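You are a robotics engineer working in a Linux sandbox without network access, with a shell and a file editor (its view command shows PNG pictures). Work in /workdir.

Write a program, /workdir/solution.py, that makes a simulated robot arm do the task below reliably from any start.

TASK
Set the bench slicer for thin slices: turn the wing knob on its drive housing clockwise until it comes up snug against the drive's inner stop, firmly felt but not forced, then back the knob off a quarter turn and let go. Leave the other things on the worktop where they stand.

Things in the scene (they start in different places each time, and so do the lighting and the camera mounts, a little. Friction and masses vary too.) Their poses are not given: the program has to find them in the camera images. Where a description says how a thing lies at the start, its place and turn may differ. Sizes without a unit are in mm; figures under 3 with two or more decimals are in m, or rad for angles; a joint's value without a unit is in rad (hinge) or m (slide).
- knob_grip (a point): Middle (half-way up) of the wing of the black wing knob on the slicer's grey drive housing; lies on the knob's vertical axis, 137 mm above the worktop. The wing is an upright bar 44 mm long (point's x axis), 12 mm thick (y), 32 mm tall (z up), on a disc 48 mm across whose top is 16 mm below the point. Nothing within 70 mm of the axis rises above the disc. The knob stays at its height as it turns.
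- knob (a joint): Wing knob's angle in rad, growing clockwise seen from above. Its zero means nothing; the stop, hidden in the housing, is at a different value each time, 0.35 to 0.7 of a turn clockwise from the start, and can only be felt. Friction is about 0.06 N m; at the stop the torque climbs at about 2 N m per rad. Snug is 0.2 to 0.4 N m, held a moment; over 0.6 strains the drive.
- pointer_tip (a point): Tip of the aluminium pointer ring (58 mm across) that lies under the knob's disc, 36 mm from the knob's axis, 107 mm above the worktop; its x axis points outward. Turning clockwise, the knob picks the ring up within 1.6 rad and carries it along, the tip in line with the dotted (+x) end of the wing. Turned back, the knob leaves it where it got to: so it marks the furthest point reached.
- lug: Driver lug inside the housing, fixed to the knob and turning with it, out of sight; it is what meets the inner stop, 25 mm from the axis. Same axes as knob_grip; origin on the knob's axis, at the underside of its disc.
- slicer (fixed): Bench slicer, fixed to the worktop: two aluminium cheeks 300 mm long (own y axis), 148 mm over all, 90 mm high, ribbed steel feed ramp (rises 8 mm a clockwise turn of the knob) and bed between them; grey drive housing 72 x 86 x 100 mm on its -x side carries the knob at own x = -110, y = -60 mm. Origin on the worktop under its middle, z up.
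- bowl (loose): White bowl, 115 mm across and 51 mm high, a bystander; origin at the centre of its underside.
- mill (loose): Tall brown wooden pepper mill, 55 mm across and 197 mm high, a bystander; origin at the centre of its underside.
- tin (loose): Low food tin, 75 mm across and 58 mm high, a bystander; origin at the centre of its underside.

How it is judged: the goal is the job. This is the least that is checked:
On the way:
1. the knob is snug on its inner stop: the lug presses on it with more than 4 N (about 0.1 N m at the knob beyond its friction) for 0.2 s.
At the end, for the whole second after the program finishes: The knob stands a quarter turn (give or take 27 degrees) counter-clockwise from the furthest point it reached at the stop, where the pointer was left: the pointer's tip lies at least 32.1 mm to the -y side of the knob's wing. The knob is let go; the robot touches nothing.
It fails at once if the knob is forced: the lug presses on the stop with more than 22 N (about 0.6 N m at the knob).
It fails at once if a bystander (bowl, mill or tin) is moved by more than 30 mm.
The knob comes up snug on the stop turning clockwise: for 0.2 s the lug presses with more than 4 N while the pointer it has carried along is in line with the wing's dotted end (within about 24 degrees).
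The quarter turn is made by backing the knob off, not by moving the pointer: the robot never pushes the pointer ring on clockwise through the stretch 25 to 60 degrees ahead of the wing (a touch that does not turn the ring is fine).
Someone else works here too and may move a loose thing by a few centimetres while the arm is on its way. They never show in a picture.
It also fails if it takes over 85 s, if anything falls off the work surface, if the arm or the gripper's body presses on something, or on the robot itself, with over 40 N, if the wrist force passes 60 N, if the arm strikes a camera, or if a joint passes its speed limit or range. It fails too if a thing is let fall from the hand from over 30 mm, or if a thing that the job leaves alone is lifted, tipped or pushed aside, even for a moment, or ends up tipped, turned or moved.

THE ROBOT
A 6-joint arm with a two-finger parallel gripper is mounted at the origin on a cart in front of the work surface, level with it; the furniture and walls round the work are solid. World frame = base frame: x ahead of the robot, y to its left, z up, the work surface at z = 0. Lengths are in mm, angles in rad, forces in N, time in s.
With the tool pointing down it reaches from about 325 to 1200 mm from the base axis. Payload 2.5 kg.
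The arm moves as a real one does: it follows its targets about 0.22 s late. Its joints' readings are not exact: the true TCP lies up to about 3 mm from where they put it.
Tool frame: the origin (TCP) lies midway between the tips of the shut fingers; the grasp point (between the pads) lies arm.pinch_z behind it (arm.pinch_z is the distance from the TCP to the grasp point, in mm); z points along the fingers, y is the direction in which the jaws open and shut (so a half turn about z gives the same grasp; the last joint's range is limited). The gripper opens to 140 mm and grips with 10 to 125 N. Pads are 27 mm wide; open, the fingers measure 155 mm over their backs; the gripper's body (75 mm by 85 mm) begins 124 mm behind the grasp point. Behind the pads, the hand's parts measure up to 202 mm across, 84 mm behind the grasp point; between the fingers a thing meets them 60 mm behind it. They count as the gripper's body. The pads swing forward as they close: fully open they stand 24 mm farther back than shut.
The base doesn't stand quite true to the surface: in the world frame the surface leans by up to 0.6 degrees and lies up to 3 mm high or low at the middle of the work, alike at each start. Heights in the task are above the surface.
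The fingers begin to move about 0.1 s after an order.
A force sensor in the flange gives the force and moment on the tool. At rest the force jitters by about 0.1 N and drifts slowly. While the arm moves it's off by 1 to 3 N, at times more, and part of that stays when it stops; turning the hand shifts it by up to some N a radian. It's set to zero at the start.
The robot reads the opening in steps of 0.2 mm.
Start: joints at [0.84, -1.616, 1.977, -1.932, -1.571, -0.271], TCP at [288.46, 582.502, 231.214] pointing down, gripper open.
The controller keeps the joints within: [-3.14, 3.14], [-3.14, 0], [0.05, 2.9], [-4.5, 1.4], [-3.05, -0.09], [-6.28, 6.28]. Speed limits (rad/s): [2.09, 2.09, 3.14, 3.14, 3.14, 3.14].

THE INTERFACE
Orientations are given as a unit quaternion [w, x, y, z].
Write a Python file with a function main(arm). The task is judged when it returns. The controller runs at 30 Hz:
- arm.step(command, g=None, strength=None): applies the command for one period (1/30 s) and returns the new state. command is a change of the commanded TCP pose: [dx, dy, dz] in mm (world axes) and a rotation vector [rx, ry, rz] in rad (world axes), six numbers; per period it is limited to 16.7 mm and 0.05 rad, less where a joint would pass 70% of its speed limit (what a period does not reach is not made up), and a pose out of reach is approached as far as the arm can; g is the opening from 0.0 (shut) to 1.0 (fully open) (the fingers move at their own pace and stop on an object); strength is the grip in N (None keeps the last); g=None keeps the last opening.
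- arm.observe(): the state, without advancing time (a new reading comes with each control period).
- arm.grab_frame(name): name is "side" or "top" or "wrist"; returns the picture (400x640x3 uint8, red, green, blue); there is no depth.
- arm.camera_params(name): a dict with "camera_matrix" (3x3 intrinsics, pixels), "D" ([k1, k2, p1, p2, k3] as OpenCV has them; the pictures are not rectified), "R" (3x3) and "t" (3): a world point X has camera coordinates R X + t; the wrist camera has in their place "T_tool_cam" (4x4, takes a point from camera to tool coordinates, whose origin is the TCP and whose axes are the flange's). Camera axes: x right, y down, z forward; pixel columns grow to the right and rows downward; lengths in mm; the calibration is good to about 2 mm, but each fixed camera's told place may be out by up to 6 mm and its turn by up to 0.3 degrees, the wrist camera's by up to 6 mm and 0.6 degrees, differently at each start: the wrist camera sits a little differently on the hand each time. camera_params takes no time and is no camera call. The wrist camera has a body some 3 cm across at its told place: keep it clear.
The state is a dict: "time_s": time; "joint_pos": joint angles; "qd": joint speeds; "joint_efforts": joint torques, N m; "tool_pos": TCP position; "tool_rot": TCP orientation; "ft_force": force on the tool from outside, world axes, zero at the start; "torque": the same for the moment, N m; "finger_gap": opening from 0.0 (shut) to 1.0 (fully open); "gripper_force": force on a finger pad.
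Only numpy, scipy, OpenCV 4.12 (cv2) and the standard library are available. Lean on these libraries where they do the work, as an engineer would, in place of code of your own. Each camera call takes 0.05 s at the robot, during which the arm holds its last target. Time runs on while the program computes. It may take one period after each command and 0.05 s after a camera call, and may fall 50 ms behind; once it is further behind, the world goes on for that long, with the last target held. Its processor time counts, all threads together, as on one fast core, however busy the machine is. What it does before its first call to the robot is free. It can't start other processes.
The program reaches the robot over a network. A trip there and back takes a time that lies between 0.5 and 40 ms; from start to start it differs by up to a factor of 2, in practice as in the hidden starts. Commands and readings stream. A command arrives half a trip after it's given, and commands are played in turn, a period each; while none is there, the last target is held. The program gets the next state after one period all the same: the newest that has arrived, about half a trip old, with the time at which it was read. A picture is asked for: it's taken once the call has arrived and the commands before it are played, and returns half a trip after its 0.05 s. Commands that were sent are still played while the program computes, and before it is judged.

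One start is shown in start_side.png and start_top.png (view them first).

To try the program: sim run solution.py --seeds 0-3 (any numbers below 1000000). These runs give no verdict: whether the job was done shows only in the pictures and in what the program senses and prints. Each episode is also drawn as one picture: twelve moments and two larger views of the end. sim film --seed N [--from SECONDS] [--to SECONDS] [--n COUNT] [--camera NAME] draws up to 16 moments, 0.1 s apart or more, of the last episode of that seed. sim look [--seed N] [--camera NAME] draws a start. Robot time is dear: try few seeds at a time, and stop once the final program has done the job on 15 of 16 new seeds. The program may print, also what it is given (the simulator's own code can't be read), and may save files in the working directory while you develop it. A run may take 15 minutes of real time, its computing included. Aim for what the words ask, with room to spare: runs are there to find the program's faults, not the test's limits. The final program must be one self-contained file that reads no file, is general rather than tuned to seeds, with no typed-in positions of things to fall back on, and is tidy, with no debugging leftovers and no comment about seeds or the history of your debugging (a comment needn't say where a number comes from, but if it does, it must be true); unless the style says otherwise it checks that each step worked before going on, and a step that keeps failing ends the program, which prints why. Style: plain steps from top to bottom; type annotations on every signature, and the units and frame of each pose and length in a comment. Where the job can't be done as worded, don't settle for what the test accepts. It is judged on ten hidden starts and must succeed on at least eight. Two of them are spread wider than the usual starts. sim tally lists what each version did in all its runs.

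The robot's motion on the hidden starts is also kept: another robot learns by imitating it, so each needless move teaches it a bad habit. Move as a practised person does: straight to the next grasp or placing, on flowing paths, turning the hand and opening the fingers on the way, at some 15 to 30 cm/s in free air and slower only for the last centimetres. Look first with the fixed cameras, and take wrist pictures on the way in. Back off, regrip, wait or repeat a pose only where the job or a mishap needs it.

View /workdir/start_side.png

View /workdir/start_top.png

```bash
cd /workdir; ls -la; sim --help; sim run --help; sim look --help; sim film --help; nproc; python3 -V
```

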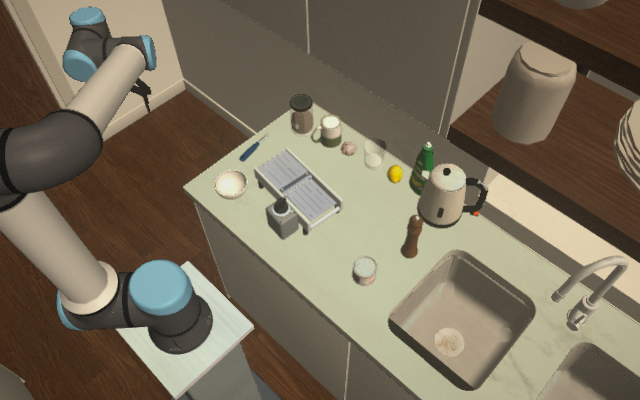

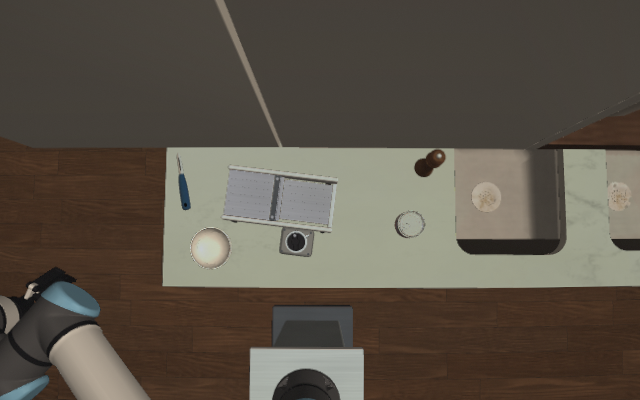

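```text
total 656
drwxr-xr-x  3 agent agent   4096 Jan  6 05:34 .
drwxr-xr-x 23 root  root    4096 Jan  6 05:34 ..
drwxr-xr-x  2 agent agent   4096 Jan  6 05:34 pics
-rw-r--r--  1 agent agent 400487 Jan  1  1970 start_side.png
-rw-r--r--  1 agent agent 257653 Jan  1  1970 start_top.png
usage: sim [-h] {run,look,film,tally} ...

positional arguments:
  {run,look,film,tally}

options:
  -h, --help            show this help message and exit
usage: sim run [-h] [--seeds SEEDS] [--film] program

positional arguments:
  program

options:
  -h, --help     show this help message and exit
  --seeds SEEDS
  --film
usage: sim look [-h] [--seed SEED] [--camera CAMERA]

options:
  -h, --help       show this help message and exit
  --seed SEED
  --camera CAMERA
usage: sim film [-h] [--seed SEED] [--from START] [--to STOP] [--n N]
                [--camera CAMERA]

options:
  -h, --help       show this help message and exit
  --seed SEED
  --from START
  --to STOP
  --n N
  --camera CAMERA
4
Python 3.13.15
```

```bash
cd /workdir; mkdir -p d; cat > probe.py <<'E'
import numpy as np, cv2, pickle, time, glob
def main(arm):
    n=len(glob.glob('d/p*.pkl'))
    o={'s':arm.observe(),'pz':arm.pinch_z}
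    for c in ('top','side','wrist'):
        o[c]=arm.grab_frame(c); o[c+'_p']=arm.camera_params(c)
        if n==0: print(c,o[c+'_p'])
    print(n,o['s'],o['pz'])
    pickle.dump(o,open('d/p%d.pkl'%n,'wb'))
E
sim run probe.py --seeds 0; ls d pics; sim look --seed 1 --camera top; sim tally
```

```text
seed 0: ran (1.54 s)
  peaks (forces smoothed over 0.04 s; joint_speed as a share of its limit): {'wrist_N': 0.03, 'joint_speed': 0.0}
  printed:
    top {'camera_matrix': array([[499.03578985,   0.        , 321.6305715 ],
           [  0.        , 499.03578985, 196.68354189],
           [  0.        ,   0.        ,   1.        ]]), 'D': array([-0.08296114,  0.        ,  0.        ,  0.        ,  0.        ]), 'R': array([[ 0.00267009, -0.99999543,  0.00141617],
           [-0.99615617, -0.00278382, -0.08755081],
           [ 0.08755435, -0.00117696, -0.99615905]]), 't': array([ -29.99234363,  572.39435237, 1370.08594773])}
    side {'camera_matrix': array([[529.27314262,   0.        , 320.05421108],
           [  0.        , 529.27314262, 203.13413887],
           [  0.        ,   0.        ,   1.        ]]), 'D': array([-0.06909701,  0.        ,  0.        ,  0.        ,  0.        ]), 'R': array([[ 0.68552097, -0.72793869, -0.01289448],
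           [-0.5921462 , -0.54716203, -0.5915882 ],
           [ 0.42358457,  0.41318153, -0.80613717]]), 't': array([-412.35452008,  353.43506602, 1534.34756024])}
    wrist {'camera_matrix': array([[301.23581778,   0.        , 316.08378001],
           [  0.        , 301.23581778, 197.62731421],
           [  0.        ,   0.        ,   1.        ]]), 'D': array([-0.00506234,  0.        ,  0.        ,  0.        ,  0.        ]), 'T_tool_cam': array([[ 8.73303308e-04, -9.79815181e-01, -1.99903596e-01,
             6.66733368e+01],
           [ 9.99999245e-01,  6.82797236e-04,  1.02193035e-03,
             1.18225737e+01],
           [-8.64809244e-04, -1.99904338e-01,  9.79815038e-01,
            -2.22855109e+02],
           [ 0.00000000e+00,  0.00000000e+00,  0.00000000e+00,
             1.00000000e+00]])}
    0 {'time_s': 0.0, 'joint_pos': array([ 0.83999539, -1.61630226,  1.9774088 , -1.93189818, -1.57079888,
           -0.27101221]), 'qd': array([ 0.0003511 , -0.00031186, -0.00036942, -0.00076244, -0.00063949,
            0.0001129 ]), 'joint_efforts': array([ 2.71383164e-01, -4.06624185e+01, -4.46081433e+01, -4.31234608e+00,
            6.94911823e-03,  2.33249976e-02]), 'tool_pos': array([288.45874634, 582.49687945, 231.20905557]), 'tool_rot': array([ 1.88270462e-06,  8.49634859e-01,  5.27371412e-01, -1.88908873e-06]), 'ft_force': array([0., 0., 0.]), 'torque': array([-6.43646531e-05, -9.05631232e-04,  5.47825751e-04]), 'gripper_force': 0.0, 'finger_gap': 1.0006142857142855} 18.8
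1 run
d:
p0.pkl

pics:
picture: /workdir/pics/look_1.png
version 1, probe.py: 1 runs, on seeds 0; peak wrist force 0 N, highest fall 0 mm, largest shift of a thing to be left alone 0 mm
The program as it stands hasn't run.
```

```bash
cd /workdir; sim run probe.py --seeds 1-7 >/dev/null; cat > v.py <<'E'
import pickle,cv2,numpy as np
rows=[]
for c in ('top','side'):
  ims=[]
  for i in range(8):
    o=pickle.load(open(f'd/p{i}.pkl','rb')); ims.append(o[c][:,:,::-1])
  cv2.imwrite(f'd/{c}.png',np.vstack([np.hstack(ims[i:i+2]) for i in range(0,8,2)]))
for i in range(8):
    o=pickle.load(open(f'd/p{i}.pkl','rb'))
    print([(-o[c]['R'].T@o[c]['t']).round() for c in('top_p','side_p')],o['wrist_p']['T_tool_cam'][:3,3], o['s']['tool_pos'])
E
python3 v.py
```

View /workdir/d/top.png

View /workdir/d/side.png

```text
Traceback (most recent call last):
  File "/workdir/v.py", line 6, in <module>
    o=pickle.load(open(f'd/p{i}.pkl','rb')); ims.append(o[c][:,:,::-1])
                  ~~~~^^^^^^^^^^^^^^^^^^^^
FileNotFoundError: [Errno 2] No such file or directory: 'd/p3.pkl'
```

```text
The path /workdir/d/top.png does not exist. Please provide a valid path.
```

```text
The path /workdir/d/side.png does not exist. Please provide a valid path.
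```

```bash
cd /workdir; ls d; for s in 1 2 3 4 5 6 7 8; do sim look --seed $s --camera top >/dev/null; cp pics/look_$s.png d/lt$s.png;  sim look --seed $s --camera side >/dev/null; cp pics/look_$s.png d/ls$s.png; done; python3 -c "
import cv2,numpy as np
for c in 'ts':
  ims=[cv2.imread(f'd/l{c}{i}.png') for i in range(1,9)];print(ims[0].shape)
  cv2.imwrite(f'd/{c}.png',np.vstack([np.hstack(ims[i:i+2]) for i in range(0,8,2)]))
"
```

View /workdir/d/t.png

View /workdir/d/s.png

```text
p0.pkl
p1.pkl
p2.pkl
(400, 640, 3)
(400, 640, 3)
```

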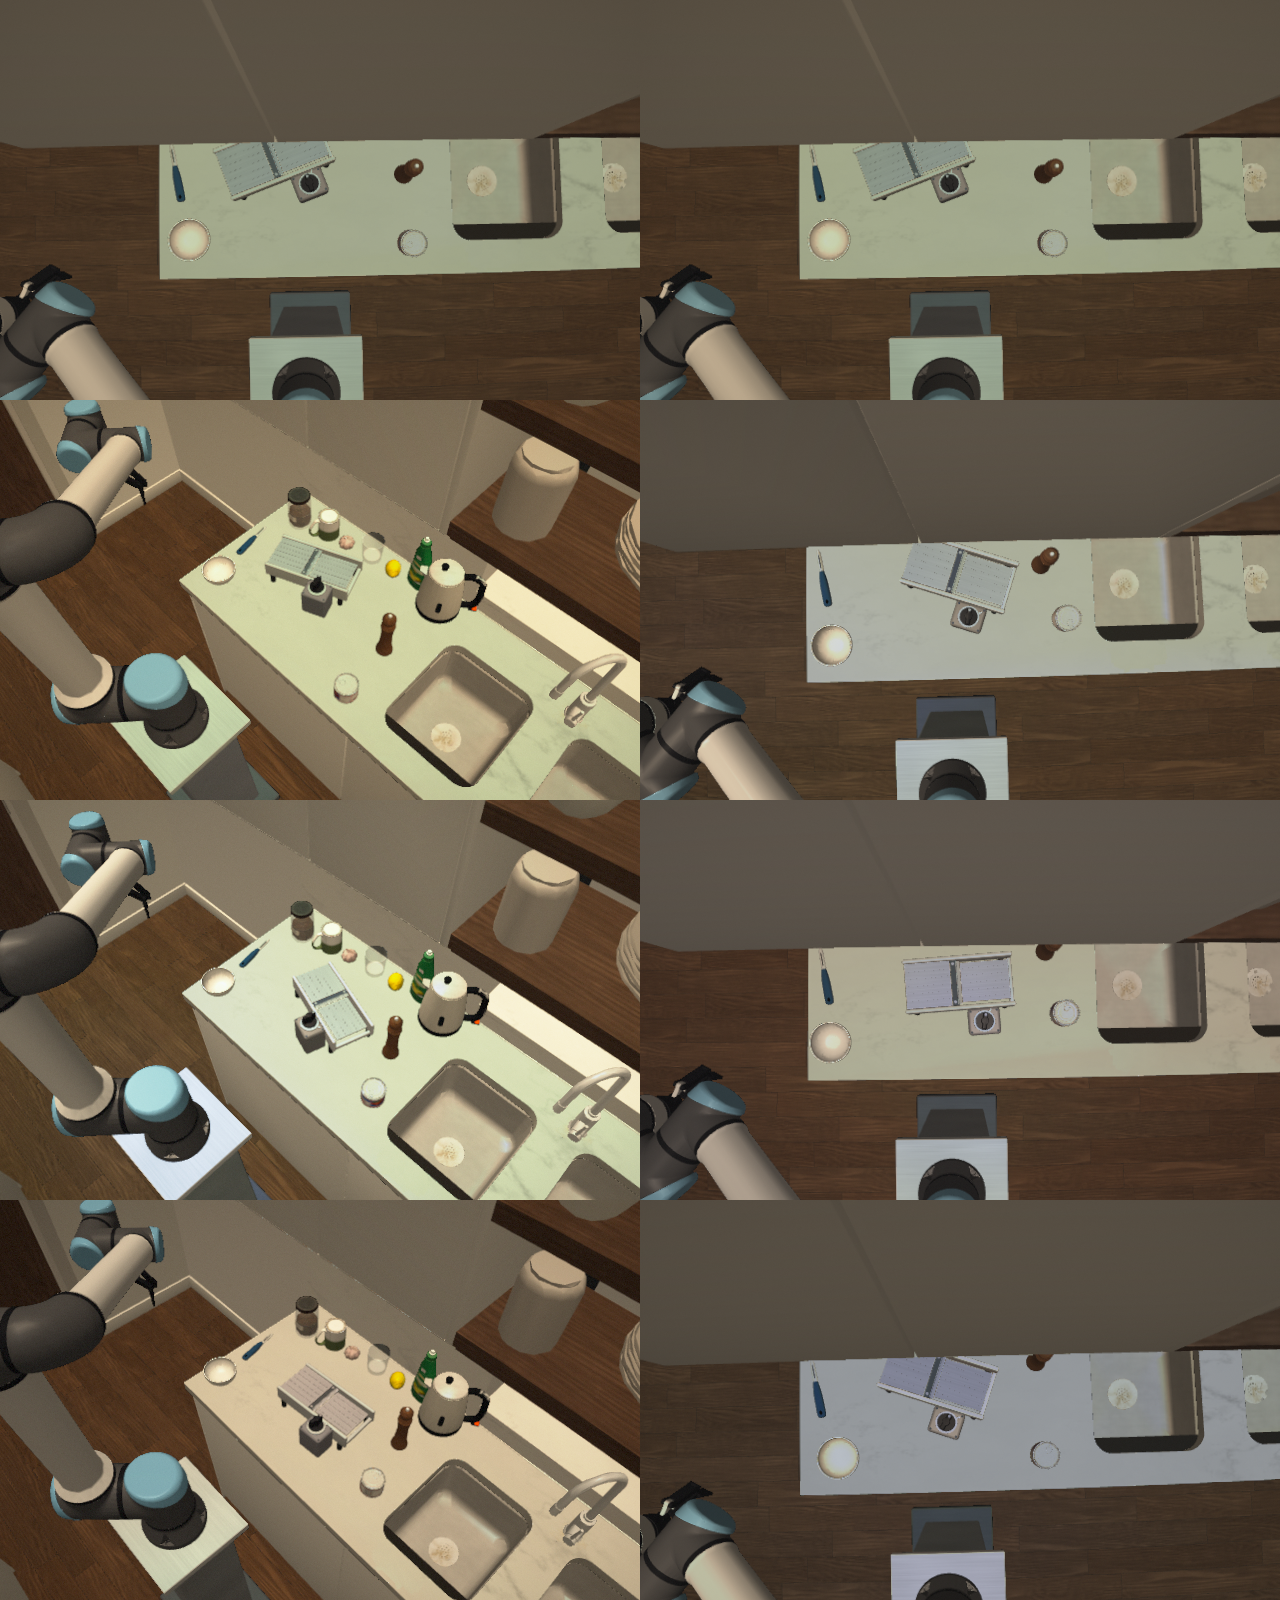

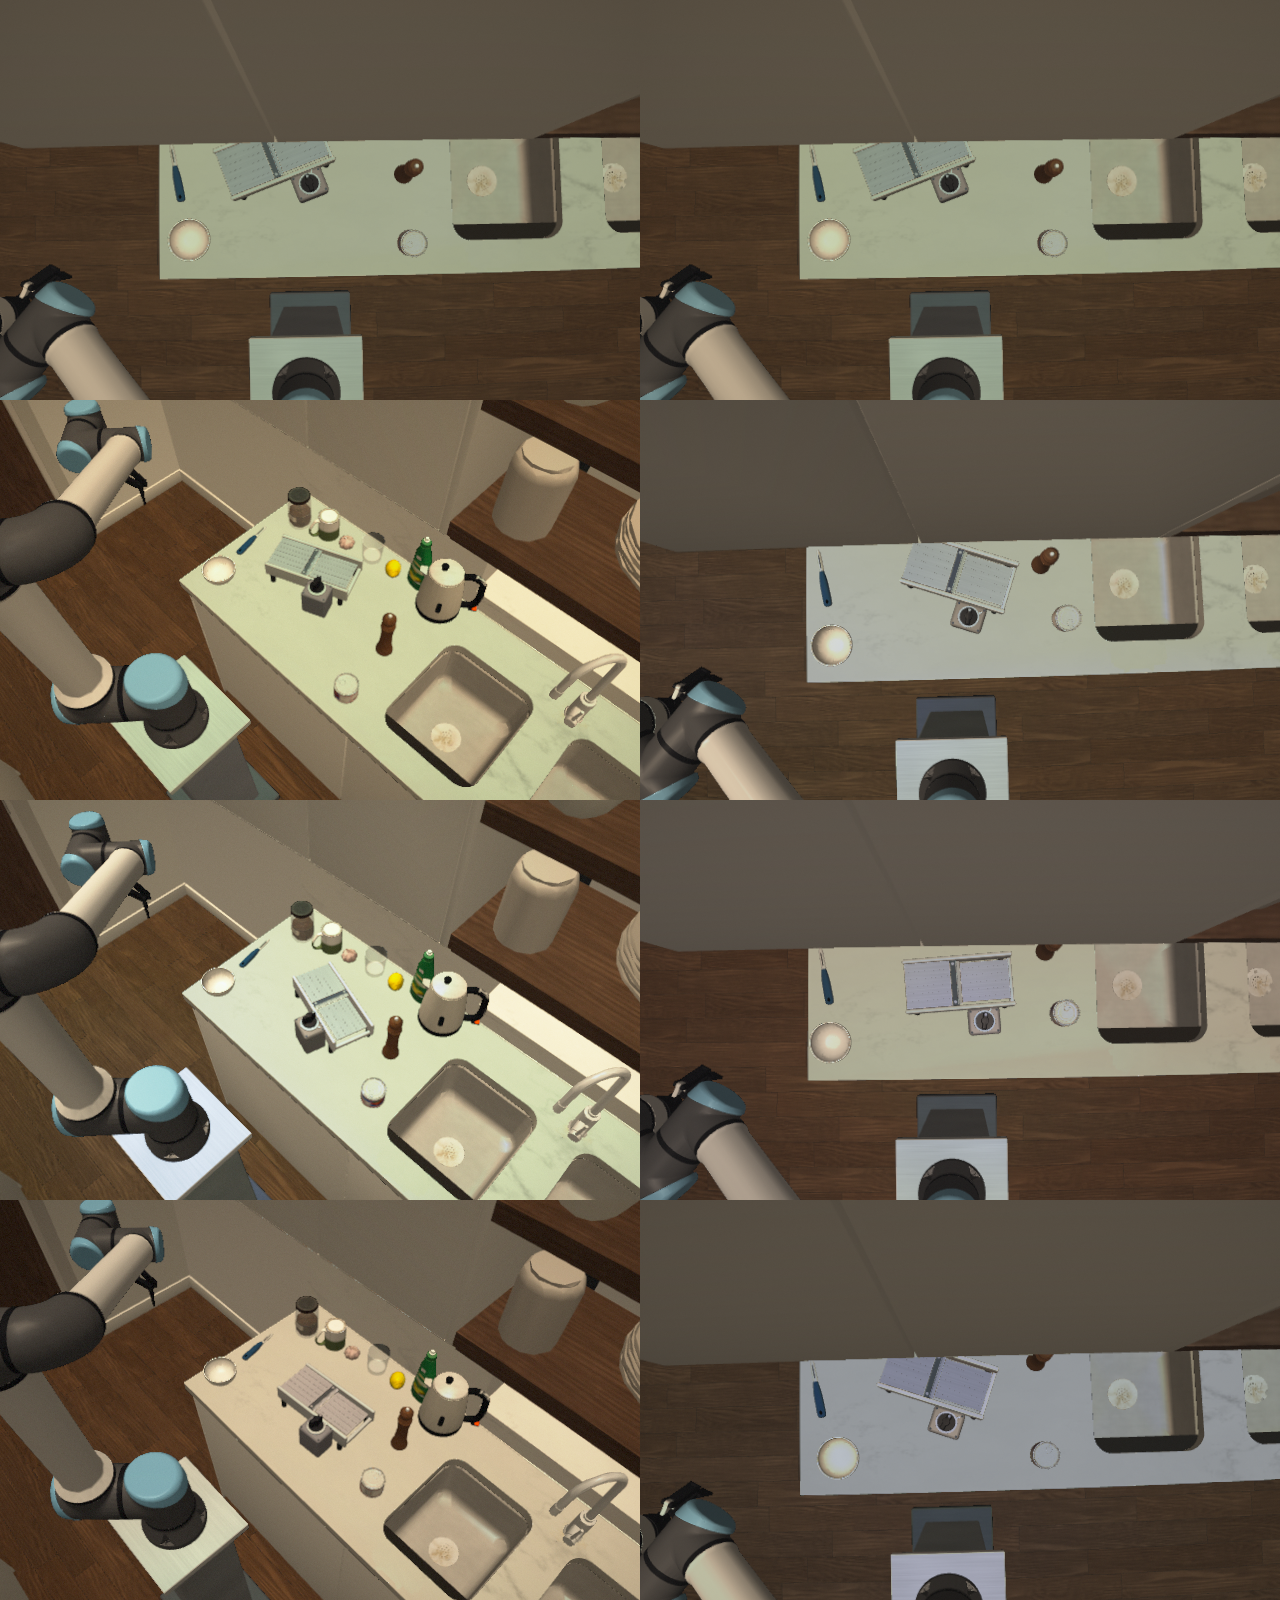

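```bash
cd /workdir; ls pics; cat > v.py <<'E'
import pickle,cv2,numpy as np
ims=[]
def ray(p,uv):
    n=cv2.undistortPoints(np.array([[uv]],float),p['camera_matrix'],p['D'])[0,0]
    return -p['R'].T@p['t'],p['R'].T@np.r_[n,1]
def rect(im,p,z,c,half,res):
    g=np.arange(-half,half,res); X,Y=np.meshgrid(-g,-g,indexing='ij')
    P=np.stack([X+c[0],Y+c[1],X*0+z],-1).reshape(-1,3)
    uv=cv2.projectPoints(P,cv2.Rodrigues(p['R'])[0],p['t'],p['camera_matrix'],p['D'])[0].reshape(len(g),len(g),2).astype('f4')
    return cv2.remap(im,uv[...,0],uv[...,1],cv2.INTER_CUBIC)
for i in range(3):
    o=pickle.load(open(f'd/p{i}.pkl','rb'))
    print([(-o[c]['R'].T@o[c]['t']).round() for c in('top_p','side_p')],o['wrist_p']['T_tool_cam'][:3,3], o['s']['tool_pos'])
    ims.append(np.hstack([rect(o[c],o[c+'_p'],120,(520,0),200,.8) for c in('top','side')]+[cv2.resize(o['wrist'],(800,500))])[:,:,::-1])
    for uv in [(300,145),(300,285),(165,200)]:
        c,d=ray(o['top_p'],uv); print(uv,[(c+d*(z-c[2])/d[2]).round() for z in (0,450,550)])
cv2.imwrite('d/a.png',np.vstack(ims))
E
python3 v.py
```

View /workdir/d/a.png

```text
look_1.png
look_10.png
look_11.png
look_12.png
look_13.png
look_14.png
look_15.png
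look_16.png
look_17.png
look_2.png
look_3.png
look_4.png
look_5.png
look_6.png
look_7.png
look_8.png
look_9.png
[array([ 450.,  -27., 1415.]), array([-158., -741., 1441.])] [  66.67333679   11.82257368 -222.85510897] [288.45874634 582.49687945 231.20905557]
(300, 145) [array([724.,  34.,   0.]), array([637.,  15., 450.]), array([617.,  10., 550.])]
(300, 285) [array([325.,  32.,   0.]), array([365.,  13., 450.]), array([374.,   9., 550.])]
(165, 200) [array([564., 421.,   0.]), array([528., 278., 450.]), array([520., 247., 550.])]
[array([ 436.,  -45., 1439.]), array([-135., -741., 1459.])] [  66.65852246   11.80836583 -222.87461116] [288.45412885 582.50174621 231.20853012]
(300, 145) [array([712.,  18.,   0.]), array([626.,  -2., 450.]), array([607.,  -6., 550.])]
(300, 285) [array([307.,  29.,   0.]), array([347.,   6., 450.]), array([356.,   1., 550.])]
(165, 200) [array([563., 417.,   0.]), array([523., 273., 450.]), array([514., 241., 550.])]
[array([ 451.,  -27., 1406.]), array([-157., -760., 1434.])] [  66.6816036    11.8125862  -222.87270476] [288.46343216 582.50510779 231.2126947 ]
(300, 145) [array([695.,  -9.,   0.]), array([617., -15., 450.]), array([599., -16., 550.])]
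(300, 285) [array([300.,  -4.,   0.]), array([348., -11., 450.]), array([359., -13., 550.])]
(165, 200) [array([543., 374.,   0.]), array([513., 246., 450.]), array([507., 217., 550.])]
```

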